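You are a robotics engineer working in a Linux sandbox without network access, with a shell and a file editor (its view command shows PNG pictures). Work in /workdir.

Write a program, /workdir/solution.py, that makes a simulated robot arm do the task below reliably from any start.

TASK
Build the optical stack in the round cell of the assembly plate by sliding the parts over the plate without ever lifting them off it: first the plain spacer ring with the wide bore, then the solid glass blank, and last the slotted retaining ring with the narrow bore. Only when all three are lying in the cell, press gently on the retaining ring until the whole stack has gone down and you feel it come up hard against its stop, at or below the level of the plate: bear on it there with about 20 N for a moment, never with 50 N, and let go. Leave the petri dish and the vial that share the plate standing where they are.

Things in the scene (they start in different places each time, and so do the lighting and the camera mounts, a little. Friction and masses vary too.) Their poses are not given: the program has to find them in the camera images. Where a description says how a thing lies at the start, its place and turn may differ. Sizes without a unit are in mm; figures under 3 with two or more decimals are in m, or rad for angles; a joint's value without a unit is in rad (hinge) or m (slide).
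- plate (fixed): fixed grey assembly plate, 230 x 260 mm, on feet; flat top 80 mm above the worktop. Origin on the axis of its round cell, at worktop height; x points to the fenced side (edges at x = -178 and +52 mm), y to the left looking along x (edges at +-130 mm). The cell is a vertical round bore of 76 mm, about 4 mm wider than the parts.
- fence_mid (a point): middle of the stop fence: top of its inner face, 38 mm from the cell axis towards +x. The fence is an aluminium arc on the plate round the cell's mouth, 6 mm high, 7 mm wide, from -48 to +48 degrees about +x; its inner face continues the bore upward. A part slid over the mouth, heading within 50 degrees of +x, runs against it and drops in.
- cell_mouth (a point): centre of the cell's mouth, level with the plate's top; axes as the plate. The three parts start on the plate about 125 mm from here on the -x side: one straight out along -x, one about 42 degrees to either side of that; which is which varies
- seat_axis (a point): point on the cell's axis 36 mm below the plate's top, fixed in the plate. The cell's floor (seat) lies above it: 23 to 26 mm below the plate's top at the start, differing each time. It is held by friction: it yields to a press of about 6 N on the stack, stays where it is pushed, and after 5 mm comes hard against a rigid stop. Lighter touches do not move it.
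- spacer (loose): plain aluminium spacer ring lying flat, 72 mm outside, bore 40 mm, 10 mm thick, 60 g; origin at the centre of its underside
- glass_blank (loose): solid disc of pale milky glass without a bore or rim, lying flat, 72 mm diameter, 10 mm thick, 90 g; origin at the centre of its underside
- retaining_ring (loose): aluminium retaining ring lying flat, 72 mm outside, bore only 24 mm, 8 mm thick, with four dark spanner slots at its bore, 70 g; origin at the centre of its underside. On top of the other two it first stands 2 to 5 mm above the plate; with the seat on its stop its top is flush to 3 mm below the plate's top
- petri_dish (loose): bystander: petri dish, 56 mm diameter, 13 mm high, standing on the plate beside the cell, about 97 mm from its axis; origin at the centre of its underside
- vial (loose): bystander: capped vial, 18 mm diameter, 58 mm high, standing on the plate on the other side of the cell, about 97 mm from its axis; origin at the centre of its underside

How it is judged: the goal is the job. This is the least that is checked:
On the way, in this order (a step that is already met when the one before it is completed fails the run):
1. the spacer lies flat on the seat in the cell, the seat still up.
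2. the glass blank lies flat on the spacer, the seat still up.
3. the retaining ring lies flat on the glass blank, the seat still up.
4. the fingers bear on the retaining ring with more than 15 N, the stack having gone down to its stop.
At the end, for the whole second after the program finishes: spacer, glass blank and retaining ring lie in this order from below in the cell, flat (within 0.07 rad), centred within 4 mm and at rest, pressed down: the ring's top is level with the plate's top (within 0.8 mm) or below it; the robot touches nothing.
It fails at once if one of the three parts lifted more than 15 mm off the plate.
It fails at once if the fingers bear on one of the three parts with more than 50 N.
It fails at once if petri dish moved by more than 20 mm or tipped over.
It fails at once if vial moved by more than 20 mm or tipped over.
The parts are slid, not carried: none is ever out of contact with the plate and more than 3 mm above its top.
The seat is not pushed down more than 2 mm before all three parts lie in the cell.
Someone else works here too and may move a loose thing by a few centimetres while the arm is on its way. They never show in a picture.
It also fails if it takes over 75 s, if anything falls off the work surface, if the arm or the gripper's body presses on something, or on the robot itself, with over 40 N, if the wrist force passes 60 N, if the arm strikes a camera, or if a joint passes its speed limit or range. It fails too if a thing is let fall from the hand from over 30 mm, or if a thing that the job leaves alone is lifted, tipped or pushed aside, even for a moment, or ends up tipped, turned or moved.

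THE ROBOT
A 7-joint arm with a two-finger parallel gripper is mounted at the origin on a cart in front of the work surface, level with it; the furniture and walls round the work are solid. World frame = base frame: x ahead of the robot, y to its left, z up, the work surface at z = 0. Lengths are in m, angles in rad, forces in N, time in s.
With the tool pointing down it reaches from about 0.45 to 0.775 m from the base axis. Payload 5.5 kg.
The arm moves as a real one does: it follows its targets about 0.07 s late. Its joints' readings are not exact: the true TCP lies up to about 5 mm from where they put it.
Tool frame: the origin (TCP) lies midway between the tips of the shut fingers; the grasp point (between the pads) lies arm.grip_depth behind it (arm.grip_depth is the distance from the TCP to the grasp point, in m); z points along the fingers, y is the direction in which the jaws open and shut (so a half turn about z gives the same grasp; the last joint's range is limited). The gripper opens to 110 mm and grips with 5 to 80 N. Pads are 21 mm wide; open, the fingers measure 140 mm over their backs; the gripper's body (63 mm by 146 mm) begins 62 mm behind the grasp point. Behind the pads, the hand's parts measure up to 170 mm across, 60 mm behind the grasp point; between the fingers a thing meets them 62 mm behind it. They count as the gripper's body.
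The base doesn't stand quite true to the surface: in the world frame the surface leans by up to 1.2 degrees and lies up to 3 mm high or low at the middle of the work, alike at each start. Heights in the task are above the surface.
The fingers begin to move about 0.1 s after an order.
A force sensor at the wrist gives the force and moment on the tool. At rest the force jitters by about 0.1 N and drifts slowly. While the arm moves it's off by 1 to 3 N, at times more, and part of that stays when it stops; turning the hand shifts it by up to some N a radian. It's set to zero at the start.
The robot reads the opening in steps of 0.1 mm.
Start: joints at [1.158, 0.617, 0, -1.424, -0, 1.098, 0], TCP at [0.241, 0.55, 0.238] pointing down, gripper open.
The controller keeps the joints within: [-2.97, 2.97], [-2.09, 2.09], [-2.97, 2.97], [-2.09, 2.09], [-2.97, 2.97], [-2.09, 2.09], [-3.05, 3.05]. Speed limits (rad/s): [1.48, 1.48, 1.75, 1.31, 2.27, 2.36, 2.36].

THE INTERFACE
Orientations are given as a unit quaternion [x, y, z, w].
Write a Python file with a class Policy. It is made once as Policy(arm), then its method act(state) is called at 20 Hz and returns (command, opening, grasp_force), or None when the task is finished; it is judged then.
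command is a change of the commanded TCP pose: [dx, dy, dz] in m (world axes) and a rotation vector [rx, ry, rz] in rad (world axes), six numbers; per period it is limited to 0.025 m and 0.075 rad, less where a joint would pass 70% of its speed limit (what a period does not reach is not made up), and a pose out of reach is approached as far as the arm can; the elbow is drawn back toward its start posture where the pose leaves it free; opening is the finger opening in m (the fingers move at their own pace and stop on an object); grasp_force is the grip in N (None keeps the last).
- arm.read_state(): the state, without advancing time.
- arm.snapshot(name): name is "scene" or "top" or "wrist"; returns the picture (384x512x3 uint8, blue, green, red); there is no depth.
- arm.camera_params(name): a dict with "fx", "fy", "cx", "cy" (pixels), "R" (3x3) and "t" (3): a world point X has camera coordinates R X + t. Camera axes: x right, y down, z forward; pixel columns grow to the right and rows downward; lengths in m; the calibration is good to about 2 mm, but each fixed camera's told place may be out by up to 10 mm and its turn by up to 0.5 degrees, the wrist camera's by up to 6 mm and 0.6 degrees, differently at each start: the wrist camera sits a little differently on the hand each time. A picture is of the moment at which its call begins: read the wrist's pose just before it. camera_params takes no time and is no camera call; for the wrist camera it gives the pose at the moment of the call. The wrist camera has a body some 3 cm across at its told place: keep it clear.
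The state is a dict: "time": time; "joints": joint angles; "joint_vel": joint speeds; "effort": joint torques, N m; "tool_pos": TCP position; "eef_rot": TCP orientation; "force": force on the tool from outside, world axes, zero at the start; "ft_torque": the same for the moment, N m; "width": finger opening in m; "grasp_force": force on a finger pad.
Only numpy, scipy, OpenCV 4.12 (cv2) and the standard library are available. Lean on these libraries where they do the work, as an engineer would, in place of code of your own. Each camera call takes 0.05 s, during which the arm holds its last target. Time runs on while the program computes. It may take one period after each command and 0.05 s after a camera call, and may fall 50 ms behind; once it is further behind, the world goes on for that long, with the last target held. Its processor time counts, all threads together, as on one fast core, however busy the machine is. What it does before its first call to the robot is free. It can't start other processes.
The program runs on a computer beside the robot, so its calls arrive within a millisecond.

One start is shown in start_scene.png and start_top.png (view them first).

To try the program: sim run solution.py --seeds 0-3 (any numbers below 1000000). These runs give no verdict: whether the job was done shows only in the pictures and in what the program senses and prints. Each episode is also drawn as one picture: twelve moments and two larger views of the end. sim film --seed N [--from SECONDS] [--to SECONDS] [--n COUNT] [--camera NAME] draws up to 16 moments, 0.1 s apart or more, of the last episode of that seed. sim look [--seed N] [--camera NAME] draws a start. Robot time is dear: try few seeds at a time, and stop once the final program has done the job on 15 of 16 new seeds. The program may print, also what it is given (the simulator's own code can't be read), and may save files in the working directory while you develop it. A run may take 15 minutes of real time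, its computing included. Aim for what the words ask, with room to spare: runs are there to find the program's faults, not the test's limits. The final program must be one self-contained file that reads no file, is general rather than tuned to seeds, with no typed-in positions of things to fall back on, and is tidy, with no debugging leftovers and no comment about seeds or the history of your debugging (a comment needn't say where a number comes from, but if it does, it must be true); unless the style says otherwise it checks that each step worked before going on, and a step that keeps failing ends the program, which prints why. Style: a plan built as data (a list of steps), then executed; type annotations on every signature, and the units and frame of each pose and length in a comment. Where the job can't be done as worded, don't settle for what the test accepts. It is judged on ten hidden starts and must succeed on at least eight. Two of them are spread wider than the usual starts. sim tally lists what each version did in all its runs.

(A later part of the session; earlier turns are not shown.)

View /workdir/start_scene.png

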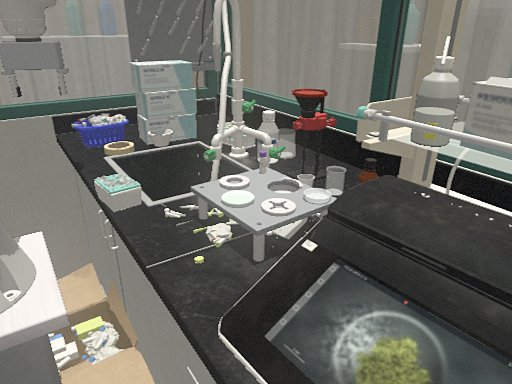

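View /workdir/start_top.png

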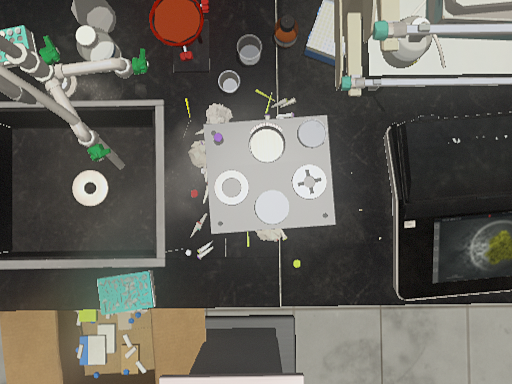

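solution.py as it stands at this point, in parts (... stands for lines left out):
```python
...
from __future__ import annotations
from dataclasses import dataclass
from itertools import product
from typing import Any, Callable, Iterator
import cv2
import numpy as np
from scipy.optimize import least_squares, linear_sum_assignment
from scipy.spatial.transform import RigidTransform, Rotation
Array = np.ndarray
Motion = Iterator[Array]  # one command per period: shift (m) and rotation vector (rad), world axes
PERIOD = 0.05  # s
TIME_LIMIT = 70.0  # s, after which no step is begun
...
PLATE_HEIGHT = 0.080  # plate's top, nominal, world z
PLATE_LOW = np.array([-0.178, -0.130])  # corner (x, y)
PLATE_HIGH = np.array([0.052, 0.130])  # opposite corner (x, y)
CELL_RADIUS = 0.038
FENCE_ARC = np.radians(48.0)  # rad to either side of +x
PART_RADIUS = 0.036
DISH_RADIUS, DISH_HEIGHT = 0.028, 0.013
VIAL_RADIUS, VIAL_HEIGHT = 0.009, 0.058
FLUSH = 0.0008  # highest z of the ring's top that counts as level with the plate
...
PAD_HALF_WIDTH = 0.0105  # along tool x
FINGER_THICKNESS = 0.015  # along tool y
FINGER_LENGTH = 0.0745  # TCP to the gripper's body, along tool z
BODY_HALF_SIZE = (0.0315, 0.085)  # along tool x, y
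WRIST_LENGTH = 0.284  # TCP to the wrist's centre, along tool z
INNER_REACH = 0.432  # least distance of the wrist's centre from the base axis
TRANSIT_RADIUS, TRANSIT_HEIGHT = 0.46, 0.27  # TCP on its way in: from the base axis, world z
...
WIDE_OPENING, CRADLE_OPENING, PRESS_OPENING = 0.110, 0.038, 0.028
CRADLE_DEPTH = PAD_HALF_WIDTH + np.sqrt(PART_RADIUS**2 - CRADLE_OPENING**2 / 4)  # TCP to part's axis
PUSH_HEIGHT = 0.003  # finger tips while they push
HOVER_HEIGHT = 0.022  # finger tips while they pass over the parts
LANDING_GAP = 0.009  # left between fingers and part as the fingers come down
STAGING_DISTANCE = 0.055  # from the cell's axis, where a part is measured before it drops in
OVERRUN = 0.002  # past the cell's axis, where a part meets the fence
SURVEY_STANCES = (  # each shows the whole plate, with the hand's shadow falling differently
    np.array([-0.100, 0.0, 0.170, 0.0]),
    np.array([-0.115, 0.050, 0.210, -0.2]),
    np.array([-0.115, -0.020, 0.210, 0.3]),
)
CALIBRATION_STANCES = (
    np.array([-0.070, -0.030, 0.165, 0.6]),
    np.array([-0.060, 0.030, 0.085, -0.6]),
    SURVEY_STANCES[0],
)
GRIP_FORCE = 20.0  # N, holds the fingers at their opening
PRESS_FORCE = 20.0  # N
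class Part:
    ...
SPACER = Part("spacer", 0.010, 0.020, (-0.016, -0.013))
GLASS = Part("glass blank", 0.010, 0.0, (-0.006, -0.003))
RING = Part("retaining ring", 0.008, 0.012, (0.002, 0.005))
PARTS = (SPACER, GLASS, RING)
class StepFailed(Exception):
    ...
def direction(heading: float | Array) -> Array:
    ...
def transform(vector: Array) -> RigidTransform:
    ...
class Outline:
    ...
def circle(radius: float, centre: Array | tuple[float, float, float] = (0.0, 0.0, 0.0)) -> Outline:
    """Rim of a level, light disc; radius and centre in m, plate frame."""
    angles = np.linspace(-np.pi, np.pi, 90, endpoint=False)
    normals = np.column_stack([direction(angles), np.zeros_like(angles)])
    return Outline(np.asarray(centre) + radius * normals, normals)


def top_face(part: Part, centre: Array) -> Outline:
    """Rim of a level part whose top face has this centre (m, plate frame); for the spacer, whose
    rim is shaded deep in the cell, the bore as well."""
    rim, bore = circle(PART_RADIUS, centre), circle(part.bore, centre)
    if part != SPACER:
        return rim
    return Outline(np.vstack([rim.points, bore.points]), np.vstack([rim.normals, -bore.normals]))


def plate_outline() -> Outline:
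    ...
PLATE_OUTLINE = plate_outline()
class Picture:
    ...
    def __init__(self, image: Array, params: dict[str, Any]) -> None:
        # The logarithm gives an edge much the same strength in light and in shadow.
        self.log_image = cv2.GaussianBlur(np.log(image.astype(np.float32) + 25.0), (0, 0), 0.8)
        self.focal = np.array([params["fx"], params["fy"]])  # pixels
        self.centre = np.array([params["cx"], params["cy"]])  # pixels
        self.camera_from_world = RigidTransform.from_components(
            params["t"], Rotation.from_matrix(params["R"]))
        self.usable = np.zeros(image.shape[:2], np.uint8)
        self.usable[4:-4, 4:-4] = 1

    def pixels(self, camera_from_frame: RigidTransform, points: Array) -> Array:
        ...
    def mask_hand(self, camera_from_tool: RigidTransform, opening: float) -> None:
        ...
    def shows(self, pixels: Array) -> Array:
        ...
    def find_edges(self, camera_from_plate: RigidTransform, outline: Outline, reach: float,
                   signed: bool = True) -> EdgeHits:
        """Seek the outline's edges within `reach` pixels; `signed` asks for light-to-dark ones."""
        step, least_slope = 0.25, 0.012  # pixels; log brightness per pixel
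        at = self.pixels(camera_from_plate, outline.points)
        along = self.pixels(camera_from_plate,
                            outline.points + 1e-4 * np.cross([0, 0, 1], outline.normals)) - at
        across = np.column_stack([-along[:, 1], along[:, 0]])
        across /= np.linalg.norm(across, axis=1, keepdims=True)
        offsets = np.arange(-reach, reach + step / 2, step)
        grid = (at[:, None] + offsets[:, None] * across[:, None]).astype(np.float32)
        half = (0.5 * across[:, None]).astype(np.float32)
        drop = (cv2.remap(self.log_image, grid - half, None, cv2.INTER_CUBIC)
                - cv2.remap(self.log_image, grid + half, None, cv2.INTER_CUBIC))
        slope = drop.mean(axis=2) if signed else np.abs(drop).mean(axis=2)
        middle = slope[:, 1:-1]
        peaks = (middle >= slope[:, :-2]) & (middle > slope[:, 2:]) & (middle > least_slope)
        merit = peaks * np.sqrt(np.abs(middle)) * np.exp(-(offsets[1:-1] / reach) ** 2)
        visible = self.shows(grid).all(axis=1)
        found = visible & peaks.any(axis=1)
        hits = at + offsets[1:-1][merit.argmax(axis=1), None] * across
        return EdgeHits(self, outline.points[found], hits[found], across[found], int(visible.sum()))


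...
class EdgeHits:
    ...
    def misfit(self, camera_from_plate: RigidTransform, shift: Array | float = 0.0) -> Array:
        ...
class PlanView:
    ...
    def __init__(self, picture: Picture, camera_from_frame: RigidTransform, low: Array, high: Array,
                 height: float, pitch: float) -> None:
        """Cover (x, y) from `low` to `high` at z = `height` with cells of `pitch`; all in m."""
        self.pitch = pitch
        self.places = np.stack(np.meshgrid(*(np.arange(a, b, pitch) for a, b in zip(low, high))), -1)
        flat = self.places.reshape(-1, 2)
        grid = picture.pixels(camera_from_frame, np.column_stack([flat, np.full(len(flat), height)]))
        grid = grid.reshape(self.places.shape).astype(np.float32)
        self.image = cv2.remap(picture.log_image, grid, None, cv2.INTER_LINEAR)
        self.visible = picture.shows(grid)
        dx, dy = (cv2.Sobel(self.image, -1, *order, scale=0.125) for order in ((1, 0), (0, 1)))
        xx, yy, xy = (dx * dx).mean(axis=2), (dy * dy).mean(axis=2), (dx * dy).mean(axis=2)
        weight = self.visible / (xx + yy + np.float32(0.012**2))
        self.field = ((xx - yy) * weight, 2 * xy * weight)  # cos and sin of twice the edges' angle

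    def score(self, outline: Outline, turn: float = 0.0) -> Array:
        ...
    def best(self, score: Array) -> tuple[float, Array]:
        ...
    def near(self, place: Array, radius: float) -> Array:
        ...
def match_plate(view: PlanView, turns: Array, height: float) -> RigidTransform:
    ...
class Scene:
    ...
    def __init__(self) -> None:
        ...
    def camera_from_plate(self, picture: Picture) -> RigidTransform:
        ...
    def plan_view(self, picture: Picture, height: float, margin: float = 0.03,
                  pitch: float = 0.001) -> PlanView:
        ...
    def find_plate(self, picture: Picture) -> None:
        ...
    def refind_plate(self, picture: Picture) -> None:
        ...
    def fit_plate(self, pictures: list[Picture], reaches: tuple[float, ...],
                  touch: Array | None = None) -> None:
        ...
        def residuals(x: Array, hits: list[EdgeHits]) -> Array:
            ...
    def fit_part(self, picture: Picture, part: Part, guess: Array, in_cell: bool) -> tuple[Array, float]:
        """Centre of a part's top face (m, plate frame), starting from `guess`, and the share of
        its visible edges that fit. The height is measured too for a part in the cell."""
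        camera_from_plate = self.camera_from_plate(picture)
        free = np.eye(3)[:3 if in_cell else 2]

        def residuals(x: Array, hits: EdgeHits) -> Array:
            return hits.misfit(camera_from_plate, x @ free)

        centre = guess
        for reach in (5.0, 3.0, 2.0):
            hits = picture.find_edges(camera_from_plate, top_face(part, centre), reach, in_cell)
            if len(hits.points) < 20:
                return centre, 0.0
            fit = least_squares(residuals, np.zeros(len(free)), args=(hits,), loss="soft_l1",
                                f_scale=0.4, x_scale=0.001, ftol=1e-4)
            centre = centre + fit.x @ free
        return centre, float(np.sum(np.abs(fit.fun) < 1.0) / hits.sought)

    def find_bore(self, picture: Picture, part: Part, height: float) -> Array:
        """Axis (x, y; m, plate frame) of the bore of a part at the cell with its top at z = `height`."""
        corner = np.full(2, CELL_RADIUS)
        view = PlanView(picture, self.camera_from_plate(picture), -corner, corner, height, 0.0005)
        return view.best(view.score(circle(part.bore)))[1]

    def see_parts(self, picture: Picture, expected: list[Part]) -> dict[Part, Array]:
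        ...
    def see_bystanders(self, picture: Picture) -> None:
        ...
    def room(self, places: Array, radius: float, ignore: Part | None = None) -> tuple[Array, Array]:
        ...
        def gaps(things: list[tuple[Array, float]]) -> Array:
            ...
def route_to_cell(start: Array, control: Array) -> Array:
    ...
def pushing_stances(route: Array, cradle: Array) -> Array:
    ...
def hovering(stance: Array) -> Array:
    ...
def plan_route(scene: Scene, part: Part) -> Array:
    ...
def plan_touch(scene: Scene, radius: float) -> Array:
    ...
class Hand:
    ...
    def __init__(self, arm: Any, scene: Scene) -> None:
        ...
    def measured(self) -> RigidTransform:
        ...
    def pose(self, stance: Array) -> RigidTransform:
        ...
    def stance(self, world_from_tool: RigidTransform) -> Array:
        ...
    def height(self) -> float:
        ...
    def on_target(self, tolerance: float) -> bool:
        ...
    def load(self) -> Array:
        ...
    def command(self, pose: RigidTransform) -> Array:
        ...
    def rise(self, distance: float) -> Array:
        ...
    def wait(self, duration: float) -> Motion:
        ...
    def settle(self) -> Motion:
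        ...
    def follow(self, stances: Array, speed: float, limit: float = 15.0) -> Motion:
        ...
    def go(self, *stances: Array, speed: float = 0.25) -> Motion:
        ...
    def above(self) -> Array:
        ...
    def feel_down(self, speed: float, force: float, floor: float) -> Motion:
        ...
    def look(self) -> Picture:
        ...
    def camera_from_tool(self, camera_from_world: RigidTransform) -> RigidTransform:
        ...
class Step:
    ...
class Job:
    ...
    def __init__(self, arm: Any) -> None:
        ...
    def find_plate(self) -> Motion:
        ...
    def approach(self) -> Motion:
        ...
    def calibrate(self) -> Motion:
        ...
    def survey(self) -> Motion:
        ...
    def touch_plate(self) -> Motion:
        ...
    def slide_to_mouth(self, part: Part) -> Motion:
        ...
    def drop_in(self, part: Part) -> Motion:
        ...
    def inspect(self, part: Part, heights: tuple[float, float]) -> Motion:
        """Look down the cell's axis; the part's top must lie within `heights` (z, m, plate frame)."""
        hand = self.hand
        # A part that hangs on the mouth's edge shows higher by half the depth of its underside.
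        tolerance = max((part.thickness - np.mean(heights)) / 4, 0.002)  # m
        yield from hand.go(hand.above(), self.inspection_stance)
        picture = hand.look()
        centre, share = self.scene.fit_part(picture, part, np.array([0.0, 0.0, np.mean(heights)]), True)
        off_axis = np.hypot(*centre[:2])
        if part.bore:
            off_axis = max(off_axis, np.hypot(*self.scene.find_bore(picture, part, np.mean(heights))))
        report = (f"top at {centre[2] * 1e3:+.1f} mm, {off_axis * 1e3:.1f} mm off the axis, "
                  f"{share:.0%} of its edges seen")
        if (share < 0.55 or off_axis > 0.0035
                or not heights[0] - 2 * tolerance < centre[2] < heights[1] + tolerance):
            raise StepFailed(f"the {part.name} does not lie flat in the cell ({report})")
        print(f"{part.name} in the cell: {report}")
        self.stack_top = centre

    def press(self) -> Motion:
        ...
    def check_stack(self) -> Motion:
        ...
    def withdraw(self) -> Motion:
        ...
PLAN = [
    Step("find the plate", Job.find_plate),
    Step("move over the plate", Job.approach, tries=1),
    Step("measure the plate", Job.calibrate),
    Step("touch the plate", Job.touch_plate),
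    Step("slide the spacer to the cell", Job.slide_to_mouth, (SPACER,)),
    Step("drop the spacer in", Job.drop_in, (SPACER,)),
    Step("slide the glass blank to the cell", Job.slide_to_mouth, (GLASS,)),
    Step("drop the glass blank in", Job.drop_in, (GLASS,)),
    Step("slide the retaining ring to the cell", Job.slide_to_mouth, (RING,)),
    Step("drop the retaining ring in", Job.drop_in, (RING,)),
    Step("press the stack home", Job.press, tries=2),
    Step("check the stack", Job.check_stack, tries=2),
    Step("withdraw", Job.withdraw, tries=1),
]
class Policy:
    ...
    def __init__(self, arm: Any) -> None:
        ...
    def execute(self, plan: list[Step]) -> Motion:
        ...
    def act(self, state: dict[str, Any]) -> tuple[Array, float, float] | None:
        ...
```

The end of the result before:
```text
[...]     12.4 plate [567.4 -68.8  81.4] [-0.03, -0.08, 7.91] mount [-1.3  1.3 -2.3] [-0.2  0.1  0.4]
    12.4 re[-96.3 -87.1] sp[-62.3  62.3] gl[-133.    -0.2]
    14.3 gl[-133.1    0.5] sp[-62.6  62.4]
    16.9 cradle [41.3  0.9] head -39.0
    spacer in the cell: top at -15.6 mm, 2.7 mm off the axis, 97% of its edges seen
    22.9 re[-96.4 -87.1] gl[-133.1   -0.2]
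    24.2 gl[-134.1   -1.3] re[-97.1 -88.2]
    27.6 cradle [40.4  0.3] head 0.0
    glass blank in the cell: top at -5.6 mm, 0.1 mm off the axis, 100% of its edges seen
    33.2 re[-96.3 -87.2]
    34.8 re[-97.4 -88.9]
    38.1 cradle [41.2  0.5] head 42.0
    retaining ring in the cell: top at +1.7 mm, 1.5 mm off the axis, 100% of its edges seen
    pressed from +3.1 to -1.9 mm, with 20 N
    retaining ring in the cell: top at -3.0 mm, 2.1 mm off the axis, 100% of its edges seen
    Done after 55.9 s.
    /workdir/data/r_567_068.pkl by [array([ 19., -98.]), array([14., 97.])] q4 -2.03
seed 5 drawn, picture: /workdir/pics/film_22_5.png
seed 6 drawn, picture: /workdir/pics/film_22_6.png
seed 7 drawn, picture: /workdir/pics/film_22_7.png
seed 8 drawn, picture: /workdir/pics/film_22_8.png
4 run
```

```bash
cd /workdir; cat > t6.py <<'E'
import pickle,glob,sys
from solution import *
np.set_printoptions(precision=1,suppress=True,linewidth=200)
out=[]
for f in sys.argv[1:]:
    log,pics=pickle.load(open(f,'rb')); print(f)
    for t,im,p,W,M,st in pics[4:]:
        q=Picture(im,p); s=Scene(); s.world_from_plate=RigidTransform.from_matrix(W); s.mount=RigidTransform.from_matrix(M)
        T=RigidTransform.from_components(st['tool_pos'],Rotation.from_quat(st['eef_rot']))
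        q.mask_hand(s.mount*q.camera_from_world*T,st['width'])
        c=s.camera_from_plate(q); tool=s.world_from_plate.inv()*T
        if tool.translation[2]<.008:
            ah=tool.rotation.apply([-1,0,0]); e=np.r_[tool.translation[:2]+CRADLE_DEPTH*ah[:2],.009]
            ce,sh=s.fit_part(q,GLASS,e,False); print(round(t,1),(ce-e)*1e3,round(sh,2))
            h=q.find_edges(c,circle(.036,ce),2,False)
            im=cv2.resize(im,None,fx=3,fy=3,interpolation=cv2.INTER_NEAREST)
            for u in h.pixels: cv2.circle(im,tuple(np.rint(u*3+1).astype(int).tolist()),1,(0,0,255),-1)
            out.append(cv2.getRectSubPix(im,(600,600),tuple(3*q.pixels(c,ce[None])[0])))
out=out[:6]
while len(out)%3: out.append(0*out[0])
cv2.imwrite('m.png',np.vstack([np.hstack(out[i:i+3]) for i in range(0,len(out),3)]))
E
python3 t6.py data/r_591_053.pkl $(ls data/r_*|grep -v 591_053)
```

View /workdir/m.png

```text
data/r_591_053.pkl
17.0 [-0.9  0.3  0. ] 0.99
28.0 [-0.4  0.7  0. ] 0.93
33.6 [-0.4  0.7  0. ] 0.88
44.2 [-0.4 -0.2  0. ] 0.7
49.1 [-0.4 -0.3  0. ] 0.67
54.0 [-0.3 -0.1  0. ] 0.6
data/r_548_081.pkl
data/r_549_081.pkl
19.3 [0.4 0.7 0. ] 0.65
29.5 [-1.2  0.1  0. ] 0.95
40.1 [-0.3 -0.1  0. ] 0.59
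data/r_567_068.pkl
16.9 [0.5 1.2 0. ] 0.63
27.6 [-1.  1.  0.] 0.93
38.1 [-0.   0.1  0. ] 0.75
data/r_591_113.pkl
17.5 [0.3 1.1 0. ] 0.68
28.0 [-0.8  0.8  0. ] 0.89
38.5 [-0.3 -0.1  0. ] 0.79
data/r_635_083.pkl
18.2 [0.2 0.4 0. ] 0.72
29.0 [-1.1 -0.1  0. ] 0.96
39.7 [-0.2 -0.3  0. ] 0.69
data/r_651_003.pkl
16.9 [-0.8  0.6  0. ] 1.0
27.3 [-1.4 -0.4  0. ] 0.99
36.8 [-0.8 -0.2  0. ] 0.67
data/r_658_151.pkl
17.8 [-1.1  0.2  0. ] 1.0
27.4 [-0.6  1.1  0. ] 0.75
38.1 [-0.2  0.1  0. ] 0.32
data/r_660_096.pkl
19.8 [-0.9  0.7  0. ] 1.0
32.0 [-1.3 -0.3  0. ] 0.96
47.9 [0.  0.7 0. ] 0.57
data/r_664_122.pkl
18.2 [-0.7  1.1  0. ] 0.97
28.7 [-1.4  0.3  0. ] 0.88
39.2 [-0.1  0.7  0. ] 0.65
```

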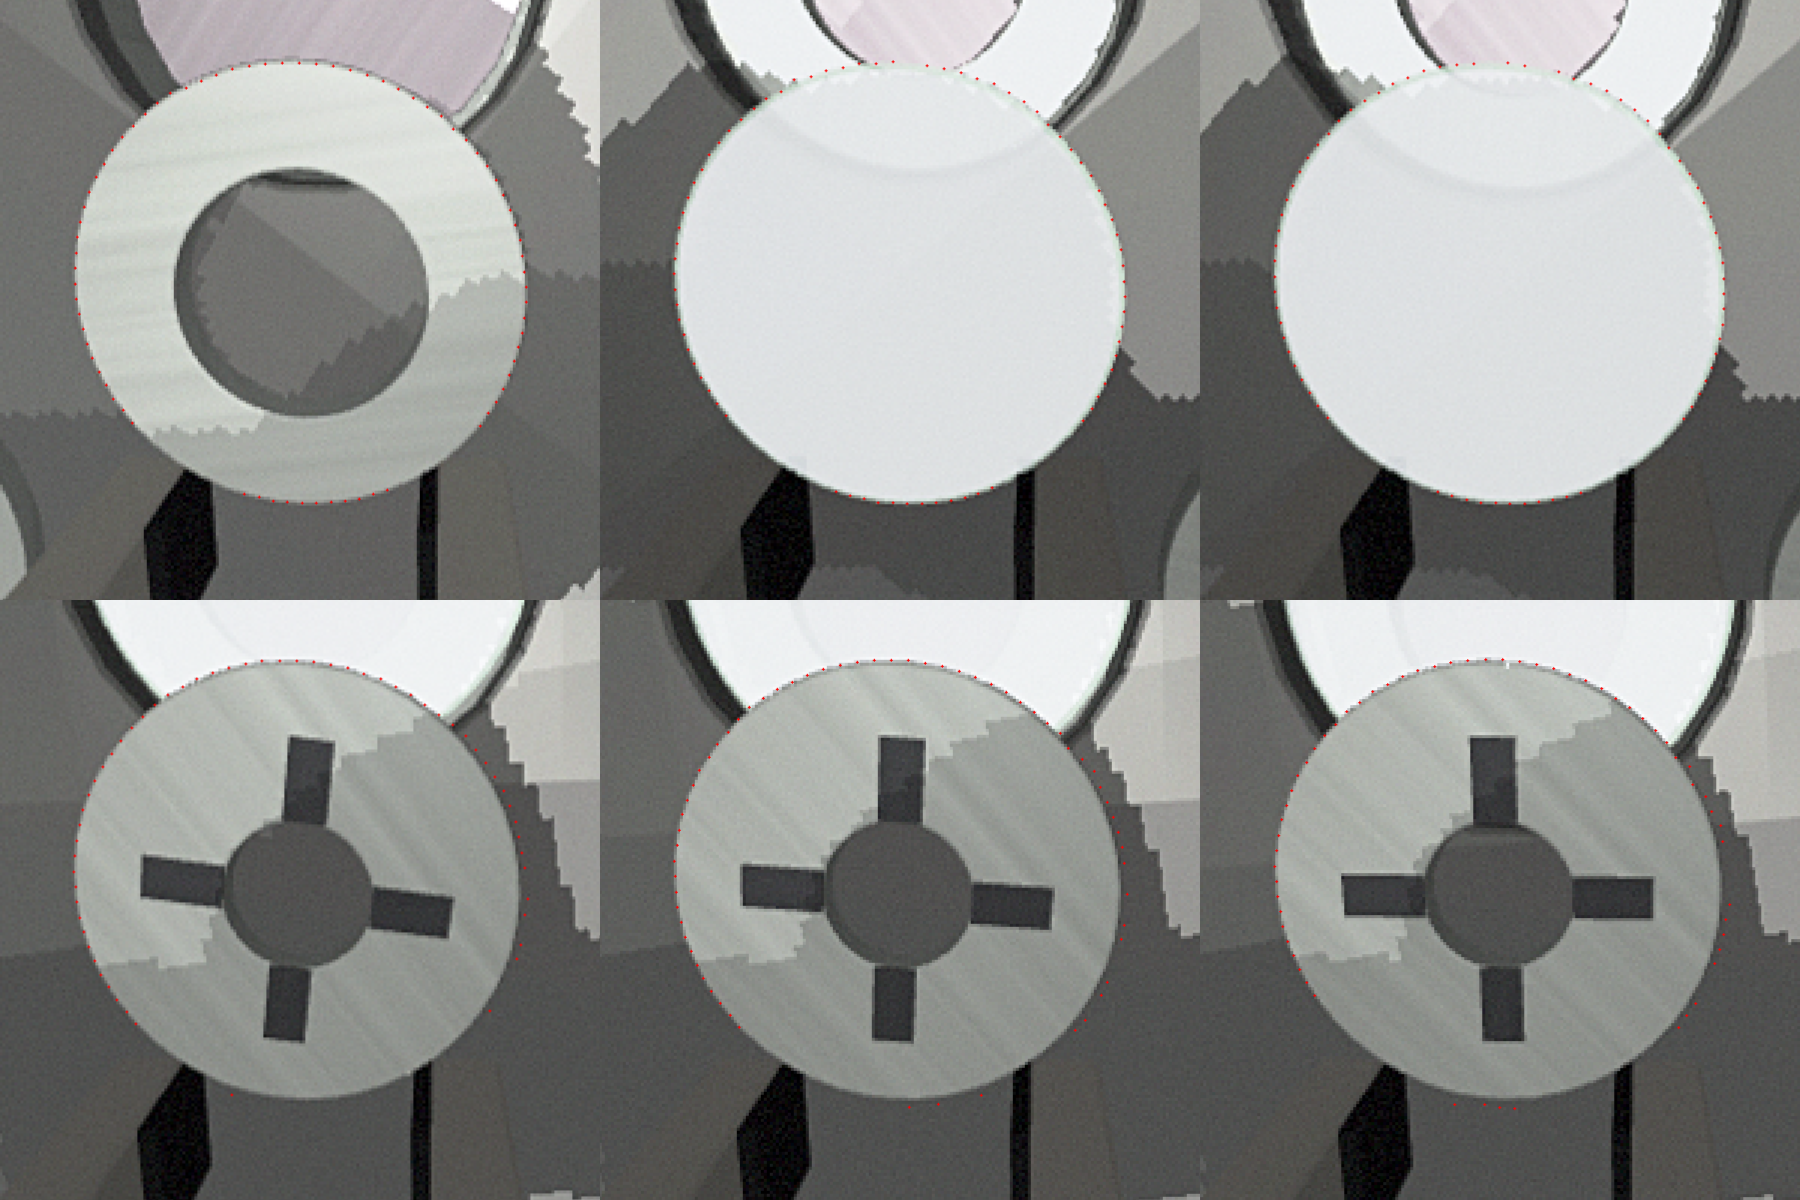

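```bash
cd /workdir; python3 - <<'E'
s=open('solution.py').read()
def rep(a,b):
    global s
    assert s.count(a)==1,a
    s=s.replace(a,b)
rep('''        # The logarithm gives an edge much the same strength in light and in shadow.
        self.log_image = cv2.GaussianBlur(np.log(image.astype(np.float32) + 25.0), (0, 0), 0.8)
''','''        # Edges are rated by relative contrast, which is alike in light and in shadow; the offset
        # keeps noise in dark places from counting as contrast.
        self.image = cv2.GaussianBlur(image.astype(np.float32) + 25.0, (0, 0), 0.8)
''')
rep("0.012  # pixels; log brightness per pixel","0.012  # pixels; share of the brightness per pixel")
rep('''        drop = (cv2.remap(self.log_image, grid - half, None, cv2.INTER_CUBIC)
                - cv2.remap(self.log_image, grid + half, None, cv2.INTER_CUBIC))
''','''        inside, outside = (cv2.remap(self.image, grid + shift, None, cv2.INTER_CUBIC)
                           for shift in (-half, half))
        drop = (inside - outside) / np.maximum(inside.mean(axis=1, keepdims=True), 1.0)
''')
rep("self.image = cv2.remap(picture.log_image, grid, None, cv2.INTER_LINEAR)","self.image = np.log(cv2.remap(picture.image, grid, None, cv2.INTER_LINEAR,\n                                      borderMode=cv2.BORDER_REPLICATE))")
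a=s.index("        its visible edges that fit."); b=s.index("    def find_bore")
s=s[:a]+'''        its visible edges that fit. Its apparent size gives the height of a part in the cell; on
        the plate the height is known and the size is left free."""
        camera_from_plate = self.camera_from_plate(picture)
        free = np.array([1.0, 1.0, float(in_cell)])

        def residuals(x: Array, hits: EdgeHits) -> Array:
            swell = 0.0 if in_cell else x[2] / PART_RADIUS
            return hits.misfit(camera_from_plate, x * free + swell * (hits.points - centre))

        centre = guess
        for reach in (5.0, 3.0, 2.0) if in_cell else (8.0, 4.0):  # pixels
            hits = picture.find_edges(camera_from_plate, top_face(part, centre), reach, in_cell)
            if len(hits.points) < 20:
                return centre, 0.0
            fit = least_squares(residuals, np.zeros(3), args=(hits,), loss="soft_l1", f_scale=0.4,
                                x_scale=0.001, ftol=1e-4)
            centre = centre + fit.x * free
        return centre, float(np.sum(np.abs(fit.fun) < 1.0) / hits.sought)

'''+s[b:]
rep('''def top_face(part: Part, centre: Array) -> Outline:
    """Rim of a level part whose top face has this centre (m, plate frame); for the spacer, whose
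    rim is shaded deep in the cell, the bore as well."""''','''def top_face(part: Part, centre: Array, in_cell: bool) -> Outline:
    """Rim of a level part whose top face has this centre (m, plate frame); for the spacer in the
    cell, whose rim is shaded there, the bore as well."""''')
rep("    if part != SPACER:","    if not (in_cell and part == SPACER):")
rep('''            hits = picture.find_edges(camera_from_plate, top_face(part, centre), reach, in_cell)
''','''            hits = picture.find_edges(camera_from_plate, top_face(part, centre, in_cell), reach, in_cell)
''')
open('solution.py','w').write(s)
E
cat > t7.py <<'E'
import pickle,glob,sys
from solution import *
np.set_printoptions(precision=1,suppress=True,linewidth=200)
for f in sys.argv[1:]:
    log,pics=pickle.load(open(f,'rb'))
    if len(pics)<15: continue
    s=Scene(); s.world_from_plate=RigidTransform.from_matrix(pics[-1][3]); s.mount=RigidTransform.from_matrix(pics[-1][4]); W0=s.world_from_plate
    Q=[]
    for t,im,p,W,M,st in pics[1:]:
        q=Picture(im,p); T=RigidTransform.from_components(st['tool_pos'],Rotation.from_quat(st['eef_rot']))
        q.mask_hand(s.mount*q.camera_from_world*T,st['width']); Q.append((q,T))
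    s.fit_plate([q for q,_ in Q[:3]],(12,5,2.5),W0.apply([-.06,0,0]))
    pr=log[(log[:,7]>15)]
    print(f,'dplate',(W0.inv()*s.world_from_plate).translation*1e3,'press z',pr[-1,3]*1e3 if len(pr) else None)
    k=0; loose=list(PARTS)
    for q,T in Q[3:]:
        tool=s.world_from_plate.inv()*T; o=s.camera_from_plate(q).inv().translation; part=PARTS[min(k,2)]
        if tool.translation[2]<.008:
            ah=tool.rotation.apply([-1,0,0]); e=np.r_[tool.translation[:2]+CRADLE_DEPTH*ah[:2],part.thickness]
            ce,sh=s.fit_part(q,part,e,False); print('  cr',(ce-e)[:2]*1e3,round(sh,2),end='')
        elif np.hypot(*o[:2])<.004 and o[2]<.2:
            zz=np.mean(part.top_in_cell) if k<3 else -.0015; k+=1; loose=list(PARTS[k:])
            cc,sh=s.fit_part(q,part,np.array([0,0,zz]),True); print('  in',part.name[:2],cc*1e3,round(sh,2),part.bore and s.find_bore(q,part,zz)*1e3)
        elif loose: print('  see',''.join(p.name[0] for p in s.see_parts(q,loose)),end='')
E
python3 t7.py data/r_*
```

```text
data/r_549_081.pkl dplate [-0.1  0.1  0.1] press z -2.4535404458452916
  see gsr  see gsr  see gsr  see sr  cr [0.4 0.2] 0.99  in sp [ -1.4  -0.3 -17.4] 0.98 [-1.  0.]
  see gr  see gr  cr [-0.7 -0. ] 0.86  in gl [ 1.5  1.2 -8.5] 1.0 0.0
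  see r  see r  cr [0.1 0.4] 0.99  in re [-1.  -0.1  1.6] 0.98 [-2.  0.]
  in re [-1.  -0.1 -3.6] 0.97 [-1.5  0. ]
data/r_567_068.pkl dplate [-0.1 -0.   0.1] press z -1.8656282851239152
  see rgs  see rsg  see rsg  see sg  cr [0.7 0.5] 1.0  in sp [ -2.5   0.4 -15.8] 0.98 [-2.   0.5]
  see rg  see gr  cr [-0.4  0.7] 0.96  in gl [ 0.1 -0.  -6.1] 1.0 0.0
  see r  see r  cr [-0.7  0.6] 0.91  in re [1.  1.2 1.6] 1.0 [0.5 2. ]
  in re [ 1.3  1.3 -3.3] 1.0 [1.5 1. ]
data/r_591_053.pkl dplate [-0.2 -0.1  0.2] press z None
  see gsr  see gsr  see sgr  see sr  cr [-0.4  0.3] 1.0  in sp [ -0.8   1.1 -14.4] 1.0 [-1.   1.5]
  see gr  see gr  cr [-0.2  0.2] 0.96  see gr  see gr  cr [-0.2  0.2] 0.93  in gl [ 0.5 -1.1 -5. ] 1.0 0.0
  see r  see r  cr [0.1 0.3] 1.0  see r  see r  cr [0.2 0.2] 1.0  see r  see r  cr [0.4 0.2] 1.0data/r_591_113.pkl dplate [-0. -0.  0.] press z -1.9583333957117801
  see grs  see rgs  see rgs  see gs  cr [0.6 0.3] 0.99  in sp [ -0.4   1.1 -16.5] 1.0 [-0.5  1. ]
  see rg  see gr  cr [-0.2  0.6] 0.86  in gl [ 1.4 -0.3 -6.6] 1.0 0.0
  see r  see r  cr [-0.4  0.8] 0.99  in re [1.  1.3 1.3] 1.0 [2. 1.]
  in re [ 1.3  1.5 -3.7] 0.99 [2.5 1. ]
data/r_635_083.pkl dplate [-0.2  0.   0.1] press z -1.5000392731150638
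  see sgr  see sgr  see sgr  see sr  cr [0.5 0.2] 0.9  in sp [ -1.3  -2.1 -16. ] 0.99 [-1.5 -2. ]
  see gr  see gr  cr [-0.7  0.1] 0.88  in gl [ 0.3  0.  -6.3] 1.0 0.0
  see r  see r  cr [0.2 0.4] 0.88  in re [0.9 0.4 1.7] 1.0 [1.5 1. ]
  in re [ 1.2  0.7 -3.1] 1.0 [1.5 1.5]
data/r_651_003.pkl dplate [0.  0.1 0.1] press z -3.299751773917356
  see grs  see grs  see grs  see gs  cr [-0.3  0.6] 1.0  in sp [ -1.6  -0.1 -17.8] 0.94 [-1.5  0. ]
  see gr  see g  cr [-0.9 -0.1] 0.84  in gl [-0.2 -0.1 -8.1] 1.0 0.0
  see r  see r  cr [0.2 0.1] 0.95  in re [-1.2  0.4 -0.2] 1.0 [-1.  -0.5]
  in re [-0.8  0.5 -4.7] 1.0 [-1.5  0.5]
data/r_658_151.pkl dplate [ 0. -0. -0.] press z -2.4625468437706637
  see srg  see sgr  see sgr  see sr  cr [-0.6  0.5] 0.99  in sp [ -0.5   0.2 -17.5] 0.92 [-0.5  0.5]
  see gr  see gr  cr [-0.2  0.4] 1.0  in gl [-0.8 -0.8 -3.7] 0.88 0.0
  see r  see r  cr [-0.   0.2] 0.89  in re [-1.2 -0.3 -1.3] 0.46 [-6.   0.5]
  in re [-1.8  0.5  0.9] 1.0 [-1.  1.]
  in re [-1.6  0.5 -3.8] 0.96 [-1.  0.]
data/r_660_096.pkl dplate [-0.2 -0.   0.1] press z -0.9672822630566825
  see grs  see grs  see grs  see gsr  cr [-0.5  0.4] 1.0  in sp [ -0.3  -0.6 -15.2] 1.0 [-0.5 -0.5]
  see gr  see g  cr [-0.9 -0.3] 0.89  in gl [-1.6 -0.6 -5.6] 1.0 0.0
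  see r  see r  cr [0.1 0. ] 0.97  in re [ 0.7 -1.2  3.1] 0.93 [1. 0.]
  in re [ 0.8 -1.  -1.3] 0.92 [ 1.5 -2. ]
data/r_664_122.pkl dplate [-0.2 -0.1  0.1] press z -0.7856254715760991
  see sgr  see grs  see grs  see sg  cr [-0.   0.7] 0.99  in sp [  0.1  -1.8 -15.1] 0.97 [ 0. -2.]
  see gr  see g  cr [-0.8  0.5] 0.84  in gl [ 1.2  1.4 -5.5] 0.84 0.0
  see r  see r  cr [0.6 0.3] 0.99  in re [ 1.  -0.8  2.5] 1.0 [ 0.5 -0.5]
  in re [ 1.2 -0.7 -2.3] 0.99 [ 1.5 -1.5]
```

```bash
cd /workdir; sed -i 's/off_axis > 0.0035/off_axis > 0.004/' solution.py; cat > t8.py <<'E'
from solution import *
np.set_printoptions(precision=0,suppress=True,linewidth=200)
rng=np.random.default_rng(0); n=0; bad=0; brush=[]; H=[]
while n<500:
    ang=np.radians(rng.permutation([-42,0,42])+rng.uniform(-4,4,3)); pos=-direction(ang)*rng.uniform(.113,.137,(3,1))
    sd=rng.choice([-1,1]); pos=np.vstack([pos,[.016,.096*sd],[.016,-.096*sd]]); r=np.array([.036]*3+[.028,.009])
    k=rng.choice(5,p=[.28,.28,.28,.08,.08]); pos[k]+=direction(rng.uniform(0,7))*rng.uniform(.02,.04)
    D=np.linalg.norm(pos[:,None]-pos,axis=2)-r-r[:,None]+np.eye(5)
    if D.min()<.002 or (np.linalg.norm(pos,axis=1)-r).min()<.042 or (pos-PLATE_LOW).min()<.02 or (PLATE_HIGH-pos).min()<.02: continue
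    n+=1; s=Scene(); s.parts=dict(zip(PARTS,pos[:3])); s.bystanders=[(pos[3],.028),(pos[4],.009)]
    try:
        plan_touch(s,.018)
        for p in PARTS:
            rt=plan_route(s,p); g=s.room(rt[:,:2],.036,p)[0].min(); brush.append(g); H.append(np.degrees([abs(rt[:,2]).max(),abs(rt[-1,2])])); del s.parts[p]
    except StepFailed as e: bad+=1; print(e,k,(pos*1e3).round().tolist())
print(bad,n,np.percentile(brush,[0,1,3,10])*1e3,np.percentile(H,[90,99,100],axis=0))
E
python3 t8.py
```

```text
0 500 [-15.  -3.   2.   5.] [[60. 42.]
 [81. 52.]
 [90. 71.]]
```

```bash
cd /workdir; cat > fault2.py <<'E'

_pr=plan_route; _done=set()
def plan_route(scene,part):
    if part not in _done:
        _done.add(part); scene.parts[part]=scene.parts[part]+{SPACER:np.array([.022,.018]),GLASS:np.array([0.0,.03]),RING:np.array([.035,0.])}[part]; print('FAKE',part.name)
    return _pr(scene,part)
E
cat solution.py tail.py fault2.py > devf.py; sim run devf.py --seeds 5
```

```text
seed 5: ran (59.28 s, 1.27 s of it while the program computed)
  peaks (forces smoothed over 0.04 s; joint_speed as a share of its limit): {'wrist_N': 20.42, 'joint_speed': 0.58}
  printed:
    6.3 plate [591.2 -53.8  80.8] [-0.12, -0.15, -6.2] mount [ 2.1 -4.2 -0.4] [-0.  -0.1  0.5]
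    6.3 gl[-97.9  81. ] sp[-105.5  -82.3] re[-134.2    7. ]
    11.8 gl[-97.9  81. ] sp[-105.5  -82.3] re[-134.2    7. ]
    11.8 plate [591.2 -53.8  81.1] [-0.14, -0.15, -6.15] mount [ 2.3 -4.3 -0.1] [-0.  -0.1  0.6]
    11.8 sp[-105.5  -82.4] gl[-97.9  81. ] re[-134.3    6.9]
    FAKE spacer
    13.6 re[-134.2    5.3] sp[-105.6  -83.8]
    14.3 sp[-105.8  -84.2] re[-134.2    5. ]
    17.7 cradle [41.1  0.7] head 38.0
    spacer in the cell: top at -14.8 mm, 1.8 mm off the axis, 99% of its edges seen
    23.8 gl[-97.9  81.1] re[-134.2    7.1]
    FAKE glass blank
    25.7 gl[-98.6  81.8]
    26.6 gl[-98.4  81.1] re[-134.4    7.4]
    29.9 cradle [40.8  0.1] head -40.0
    glass blank in the cell: top at -5.1 mm, 2.4 mm off the axis, 100% of its edges seen
    36.0 re[-134.3    6.9]
    FAKE retaining ring
    37.2 re[-134.2    6.2]
    37.8 re[-134.4    6.2]
    41.2 cradle [41.3  0.5] head -3.0
    retaining ring in the cell: top at +3.1 mm, 2.0 mm off the axis, 100% of its edges seen
    pressed from +4.7 to -0.4 mm, with 20 N
    retaining ring in the cell: top at -1.6 mm, 2.5 mm off the axis, 100% of its edges seen
    Done after 58.0 s.
    /workdir/data/r_591_053.pkl by [array([ 12., -95.]), array([15., 95.])] q4 -2.03
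seed 5 drawn, picture: /workdir/pics/film_23_5.png
1 run
```

```bash
cd /workdir; sed -n '395,760p' solution.py; python3 -m pyflakes solution.py 2>&1 | head; awk 'length>108' solution.py
```

```text
        and to the nearest bystander."""
        def gaps(things: list[tuple[Array, float]]) -> Array:
            each = [np.linalg.norm(places - at, axis=1) - size - radius for at, size in things]
            return np.min([np.ones(len(places)), *each], axis=0)

        others = [(at, PART_RADIUS) for part, at in self.parts.items() if part != ignore]
        return gaps(others), gaps(self.bystanders)


# -------------------------------------------------------------------------------- planning


def route_to_cell(start: Array, control: Array) -> Array:
    """Rows of (x, y, heading), m and rad, plate frame, on a Bezier curve ending on the cell's axis."""
    t = np.linspace(0.0, 1.0, 100)[:, None]
    places = (1 - t) ** 2 * start + 2 * t * (1 - t) * control
    tangents = (1 - t) * (control - start) - t * control
    return np.column_stack([places, np.unwrap(np.arctan2(tangents[:, 1], tangents[:, 0]))])


def pushing_stances(route: Array, cradle: Array) -> Array:
    """Stances that keep a part on a route; `cradle` is its axis (ahead, left) of the TCP, m."""
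    headings = route[:, 2]
    places = route[:, :2] - cradle[0] * direction(headings) - cradle[1] * direction(headings + np.pi / 2)
    return np.column_stack([places, np.full(len(route), PUSH_HEIGHT), headings])


def hovering(stance: Array) -> Array:
    """The stance, raised if need be so that the fingers clear the parts."""
    return np.r_[stance[:2], max(stance[2], HOVER_HEIGHT), stance[3]]


def plan_route(scene: Scene, part: Part) -> Array:
    """The straightest route (see route_to_cell) on which part and fingers keep clear of the rest."""
    start = scene.parts[part]
    sideways = np.array([-start[1], start[0]])
    finger_radius, finger_y = 0.013, (CRADLE_OPENING + FINGER_THICKNESS) / 2  # m
    routes, costs = [], []
    for along, bend in product((0.3, 0.5, 0.7), np.linspace(-0.5, 0.5, 21)):
        route = route_to_cell(start, along * start + bend * sideways)
        part_gap, bystander_gap = scene.room(route[:, :2], PART_RADIUS, part)
        fingers = np.vstack([
            pushing_stances(rows, np.array([depth, side * finger_y]))[:, :2]
            for rows, depth in ((route[:1], CRADLE_DEPTH + LANDING_GAP), (route[::4], CRADLE_DEPTH))
            for side in (-1, 1)])
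        finger_gap, finger_bystander_gap = scene.room(fingers, finger_radius, part)
        edge_gap = np.minimum(route[:, :2] - PLATE_LOW, PLATE_HIGH - route[:, :2]).min()
        if finger_gap[:2].min() < 0.002 or min(bystander_gap.min(), finger_bystander_gap.min()) < 0.001:
            continue
        routes.append(route)
        costs.append(0.01 * bend**2 + 0.001 * abs(along - 0.5)
                     + np.maximum(0.005 - part_gap, 0.0).mean() + max(-part_gap.min(), 0.0)
                     + max(0.004 - finger_gap.min(), 0.0)
                     + 3 * max(0.008 - min(bystander_gap.min(), finger_bystander_gap.min()), 0.0)
                     + 3 * max(0.020 - edge_gap, 0.0)
                     + 0.03 * max(abs(route[-1, 2]) - FENCE_ARC + 0.1, 0.0))
    if not routes:
        raise StepFailed(f"no clear way to push the {part.name} to the cell")
    return routes[int(np.argmin(costs))]


def plan_touch(scene: Scene, radius: float) -> Array:
    """A bare spot (x, y; m, plate frame) behind the cell for finger tips of `radius` (m)."""
    spots = np.array(list(product(np.arange(-0.10, -0.02, 0.003), np.arange(-0.07, 0.07, 0.003))))
    mouth_gap = np.linalg.norm(spots, axis=1) - CELL_RADIUS - radius / 2
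    gap = np.min([mouth_gap, *scene.room(spots, radius)], axis=0)
    if gap.max() < 0.004:
        raise StepFailed("no bare spot on the plate to touch")
    return spots[np.argmax(np.minimum(gap, 0.012) - 0.02 * np.abs(spots[:, 1]))]


# ---------------------------------------------------------------------------------- motion


class Hand:
    """Moves the hand between stances, feels with it and looks with its camera."""

    def __init__(self, arm: Any, scene: Scene) -> None:
        self.arm, self.scene = arm, scene
        self.state: dict[str, Any] = arm.read_state()
        self.target = self.measured()  # commanded world_from_tool
        self.opening = WIDE_OPENING  # commanded, m
        self.force_zero = np.zeros(3)  # N, world axes

    def measured(self) -> RigidTransform:
        """The present world_from_tool."""
        return RigidTransform.from_components(self.state["tool_pos"],
                                              Rotation.from_quat(self.state["eef_rot"]))

    def pose(self, stance: Array) -> RigidTransform:
        """world_from_tool at a stance. Near the base, the hand leans forward to stay in reach."""
        plate = self.scene.world_from_plate
        place = plate.apply(stance[:3])[:2]
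        ahead = plate.rotation.apply([*direction(stance[3]), 0.0])[:2] @ place
        shortfall = np.sqrt(max(ahead**2 + INNER_REACH**2 - place @ place, 0.0)) - abs(ahead)
        lean = np.arcsin(np.clip(shortfall / WRIST_LENGTH, 0.0, 0.5))
        tcp = stance[:3] + [0.0, 0.0, PAD_HALF_WIDTH * np.sin(lean)]
        return plate * RigidTransform.from_components(
            tcp, Rotation.from_euler("ZY", [stance[3], np.pi + lean]))

    def stance(self, world_from_tool: RigidTransform) -> Array:
        """The stance of a tool pose."""
        tool = self.scene.world_from_plate.inv() * world_from_tool
        ahead = tool.rotation.apply([-1.0, 0.0, 0.0])
        return np.r_[tool.translation - [0.0, 0.0, PAD_HALF_WIDTH * abs(ahead[2])],
                     np.arctan2(ahead[1], ahead[0])]

    def height(self) -> float:
        """The present z of the finger tips, m, plate frame."""
        return float(self.stance(self.measured())[2])

    def on_target(self, tolerance: float) -> bool:
        """Whether the TCP, and the hand 0.1 m from it, are within `tolerance` (m) of the target."""
        miss = self.target.inv() * self.measured()
        return max(np.linalg.norm(miss.translation), 0.1 * miss.rotation.magnitude()) < tolerance

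    def load(self) -> Array:
        """Force on the tool since the last tare, N, world axes."""
        return self.state["force"] - self.force_zero

    def command(self, pose: RigidTransform) -> Array:
        """The command that makes `pose` (world_from_tool) the target."""
        change = np.r_[pose.translation - self.target.translation,
                       (pose.rotation * self.target.rotation.inv()).as_rotvec()]
        self.target = pose
        return change

    def rise(self, distance: float) -> Array:
        """The command that moves the target by `distance` (m) along the plate's z."""
        shift = self.scene.world_from_plate.rotation.apply([0.0, 0.0, distance])
        return self.command(RigidTransform.from_translation(shift) * self.target)

    def wait(self, duration: float) -> Motion:
        """Hold still for `duration` (s)."""
        for _ in range(round(duration / PERIOD)):
            yield np.zeros(6)

    def settle(self) -> Motion:
        """Wait until arm and fingers are at rest, then tare the force."""
        yield from self.wait(0.15)
        for _ in range(20):
            if self.on_target(0.0001) and abs(self.state["width"] - self.opening) < 0.002:
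                break
            yield np.zeros(6)
        self.force_zero = np.array(self.state["force"])

    def follow(self, stances: Array, speed: float, limit: float = 15.0) -> Motion:
        """Move through the stances at up to `speed` (m/s), easing in and out. Fails, after backing
        off, if the load passes `limit` (N)."""
        path = np.vstack([self.stance(self.target), stances])
        turn_rate = 1.1  # rad/s at most
        legs = np.linalg.norm(np.diff(path, axis=0) * [1.0, 1.0, 1.0, speed / turn_rate], axis=1)
        marks = np.r_[0.0, np.cumsum(legs)]
        ramp = np.hanning(9)
        cruise = np.ones(max(int(np.ceil(marks[-1] / (speed * PERIOD))), 1))
        progress = np.cumsum(np.convolve(cruise, ramp[1:-1]))
        trail = [self.target]
        for mark in marks[-1] * progress / progress[-1]:
            if (load := np.linalg.norm(self.load())) > limit:
                for pose in trail[-3:-6:-1] or trail[:1]:
                    yield self.command(pose)
                raise StepFailed(f"the hand met something ({load:.0f} N)")
            trail.append(self.pose(np.array([np.interp(mark, marks, column) for column in path.T])))
            yield self.command(trail[-1])

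    def go(self, *stances: Array, speed: float = 0.25) -> Motion:
        """Move through free space to rest at the last stance, making up any motion not followed."""
        for _ in range(3):
            yield from self.follow(np.array(stances), speed)
            yield from self.settle()
            if self.on_target(0.0005):
                return
            self.target, stances = self.measured(), stances[-1:]
        raise StepFailed("the arm does not reach its target")

    def above(self) -> Array:
        """The stance straight above the present one from which the fingers clear the parts."""
        return hovering(self.stance(self.target))

    def feel_down(self, speed: float, force: float, floor: float) -> Motion:
        """Creep down at `speed` (m/s) until pushed up by `force` (N); fail at z = `floor` (m, plate)."""
        while self.load()[2] < force:
            if self.height() < floor:
                raise StepFailed(f"nothing resists with {force:.0f} N down to {floor * 1e3:.0f} mm")
            yield self.rise(-speed * PERIOD)

    def look(self) -> Picture:
        """A wrist picture, with the hand masked."""
        self.state = self.arm.read_state()
        params = self.arm.camera_params("wrist")
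        picture = Picture(self.arm.snapshot("wrist"), params)
        picture.mask_hand(self.camera_from_tool(picture.camera_from_world), self.state["width"])
        return picture

    def camera_from_tool(self, camera_from_world: RigidTransform) -> RigidTransform:
        """The wrist camera's corrected mount, given its present told pose."""
        return self.scene.mount * camera_from_world * self.measured()


# ----------------------------------------------------------------------------------- steps


@dataclass(frozen=True)
class Step:
    title: str
    action: Callable[..., Motion]  # raises StepFailed unless it has worked
    arguments: tuple[Part, ...] = ()
    tries: int = 3


class Job:
    """The steps of the task. Each checks its own result and may be run again if it fails."""

    def __init__(self, arm: Any) -> None:
        self.arm = arm
        self.scene = Scene()
        self.hand = Hand(arm, self.scene)
        self.loose = list(PARTS)  # parts not yet in the cell
        self.plate_pictures: list[Picture] = []
        self.last_push = np.zeros((0, 4))  # stances that take the cradled part to the cell's axis
        self.stack_top = np.zeros(3)  # centre of the stack's top face, m, plate frame
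        self.inspection_stance = np.zeros(4)  # puts the wrist camera on the cell's axis

    def find_plate(self) -> Motion:
        """Find the plate with the top camera."""
        yield from self.hand.wait(PERIOD)
        params = self.arm.camera_params("top")
        self.scene.find_plate(Picture(self.arm.snapshot("top"), params))

    def approach(self) -> Motion:
        """Swing in on an arc near the base, inside the things that stand on the bench."""
        hand, plate = self.hand, self.scene.world_from_plate
        start, goal = hand.stance(hand.target), CALIBRATION_STANCES[0]
        ends = plate.apply([start[:3], goal[:3]])
        t, knots = np.linspace(0.0, 1.0, 13), np.linspace(0.0, 1.0, 4)
        azimuths = np.interp(t, [0.0, 1.0], np.arctan2(ends[:, 1], ends[:, 0]))
        radii = np.interp(t, knots, np.insert(np.hypot(*ends.T[:2]), 1, [TRANSIT_RADIUS] * 2))
        heights = np.interp(t, knots, np.insert(ends[:, 2], 1, [TRANSIT_HEIGHT] * 2))
        arc = plate.inv().apply(np.column_stack([radii[:, None] * direction(azimuths), heights]))
        yield from hand.go(*np.column_stack([arc, start[3] + t * (goal[3] - start[3])]), speed=0.3)

    def calibrate(self) -> Motion:
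        """Fit the plate and the camera's mount to pictures taken with the hand turned."""
        self.plate_pictures = []
        for stance in CALIBRATION_STANCES:
            if self.plate_pictures or abs(self.hand.stance(self.hand.target)[3] - stance[3]) > 0.1:
                yield from self.hand.go(stance)
            self.plate_pictures.append(self.hand.look())
            if len(self.plate_pictures) == 1:
                self.scene.refind_plate(self.plate_pictures[0])
                self.scene.fit_plate(self.plate_pictures, (7.0, 3.0))
        self.scene.fit_plate(self.plate_pictures, (12.0, 5.0, 2.5))
        camera = self.hand.camera_from_tool(self.plate_pictures[-1].camera_from_world).inv()
        x, y, _ = camera.translation  # m, tool frame, whose x points back and whose y points left
        self.inspection_stance = np.array([x, -y, HOVER_HEIGHT + 0.004, 0.0])

    def survey(self) -> Motion:
        """Look over the whole plate and find everything that is loose on it."""
        hand = self.hand
        for stance in SURVEY_STANCES:
            if np.linalg.norm(hand.stance(hand.target) - stance) > 0.02:
                yield from hand.go(hand.above(), stance)
            picture = hand.look()
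            seen = self.scene.see_parts(picture, self.loose)
            missing = [part.name for part in self.loose if part not in seen]
            if not missing:
                self.scene.see_bystanders(picture)
                return
        raise StepFailed(f"cannot see the {' or the '.join(missing)}")

    def touch_plate(self) -> Motion:
        """Feel the plate's height with the shut fingers."""
        hand, tip_radius = self.hand, 0.018  # m
        yield from self.survey()
        spot = plan_touch(self.scene, tip_radius)
        hand.opening = 0.0
        yield from hand.go(np.r_[spot, SPACER.thickness + 0.007, 0.0])
        yield from hand.feel_down(0.006, 2.0, -0.012)
        touch = hand.measured().translation
        yield hand.rise(0.002)
        hand.opening = CRADLE_OPENING
        yield from self.survey()
        if self.scene.room(spot[None], tip_radius)[0][0] < -0.004:
            raise StepFailed("a part has been moved onto the spot that was touched")
        self.scene.fit_plate(self.plate_pictures, (2.5,), touch)

    def slide_to_mouth(self, part: Part) -> Motion:
        """Put the fingers down behind the part and push it to just short of the cell."""
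        hand, scene = self.hand, self.scene
        hand.opening = CRADLE_OPENING
        yield from self.survey()
        route = plan_route(scene, part)
        for _ in range(4):
            landing = pushing_stances(route[:1], np.array([CRADLE_DEPTH + LANDING_GAP, 0.0]))[0]
            yield from hand.go(hovering(landing))
            before = dict(scene.parts)
            seen = scene.see_parts(hand.look(), self.loose)
            if part not in seen:
                raise StepFailed(f"the {part.name} is no longer in front of the fingers")
            if all(np.linalg.norm(at - before[each]) < 0.004 for each, at in seen.items()):
                break
            route = plan_route(scene, part)
        else:
            raise StepFailed("the parts do not stay where they were seen")
        yield from hand.follow(landing[None], 0.025, limit=5.0)

        staged = max(int(np.sum(np.linalg.norm(route[:, :2], axis=1) > STAGING_DISTANCE)), 8)
        push = pushing_stances(route[:staged], np.array([CRADLE_DEPTH, 0.0]))
        yield from hand.follow(push, 0.05, limit=8.0)
        yield from hand.settle()
        expected = np.r_[route[staged - 1, :2], part.thickness]
        centre, share = scene.fit_part(hand.look(), part, expected, False)
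        stance = hand.stance(hand.measured())
        cradle = direction(stance[3] + np.array([0.0, np.pi / 2])) @ (centre[:2] - stance[:2])
        if share < 0.5 or np.linalg.norm(cradle - [CRADLE_DEPTH, 0.0]) > 0.005:
            raise StepFailed(f"the {part.name} has not followed the fingers")
        self.last_push = pushing_stances(route[staged:], cradle)

    def drop_in(self, part: Part) -> Motion:
        """Push the part over the mouth as far as the fence, and see that it lies in the cell."""
        hand = self.hand
        stances = self.last_push
        ahead = np.r_[direction(stances[-1, 3]), 0.0, 0.0]
        if hand.height() > HOVER_HEIGHT / 2:  # a further try: come down behind the part again
            yield from hand.go(hand.above(), hovering(stances[0] - 0.003 * ahead))
            yield from hand.follow(stances[:1] - 0.003 * ahead, 0.025, limit=5.0)
        creep, creep_speed = 0.004, 0.005  # m, m/s
        to_go = np.linalg.norm(stances[:, :2] - stances[-1, :2], axis=1)
        yield from hand.follow(stances[to_go > creep], 0.03, limit=8.0)
        for advance in np.arange(-creep, OVERRUN, creep_speed * PERIOD):
            if np.linalg.norm(hand.load()) > 4.0:
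                break
            yield hand.command(hand.pose(stances[-1] + advance * ahead))
        yield from hand.follow((stances[-1] - 0.006 * ahead)[None], 0.05, limit=np.inf)
        yield from self.inspect(part, part.top_in_cell)
        self.loose.remove(part)
        del self.scene.parts[part]

    def inspect(self, part: Part, heights: tuple[float, float]) -> Motion:
        """Look down the cell's axis; the part's top must lie within `heights` (z, m, plate frame)."""
        hand = self.hand
        # A part that hangs on the mouth's edge shows higher by half the depth of its underside.
        tolerance = max((part.thickness - np.mean(heights)) / 4, 0.002)  # m
        yield from hand.go(hand.above(), self.inspection_stance)
        picture = hand.look()
        centre, share = self.scene.fit_part(picture, part, np.array([0.0, 0.0, np.mean(heights)]), True)
        off_axis = np.hypot(*centre[:2])
        if part.bore:
            off_axis = max(off_axis, np.hypot(*self.scene.find_bore(picture, part, np.mean(heights))))
        report = (f"top at {centre[2] * 1e3:+.1f} mm, {off_axis * 1e3:.1f} mm off the axis, "
                  f"{share:.0%} of its edges seen")
        if (share < 0.55 or off_axis > 0.004
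                or not heights[0] - 2 * tolerance < centre[2] < heights[1] + tolerance):
            raise StepFailed(f"the {part.name} does not lie flat in the cell ({report})")
        print(f"{part.name} in the cell: {report}")
        self.stack_top = centre

    def press(self) -> Motion:
        """Press the stack down to its stop, bear on it there for a moment, and let go."""
        hand = self.hand
        gain, hold = 8e-5, 1.0  # m/s per N; s
        hand.opening = PRESS_OPENING
        # Turned to the left, the camera does not reach out to the things that stand beyond the plate.
        turned = np.r_[self.inspection_stance[:3], np.pi / 2]
        over_ring = np.r_[self.stack_top[:2], RING.top_in_cell[1] + 0.002, turned[3]]
        yield from hand.go(turned, hovering(over_ring))
```

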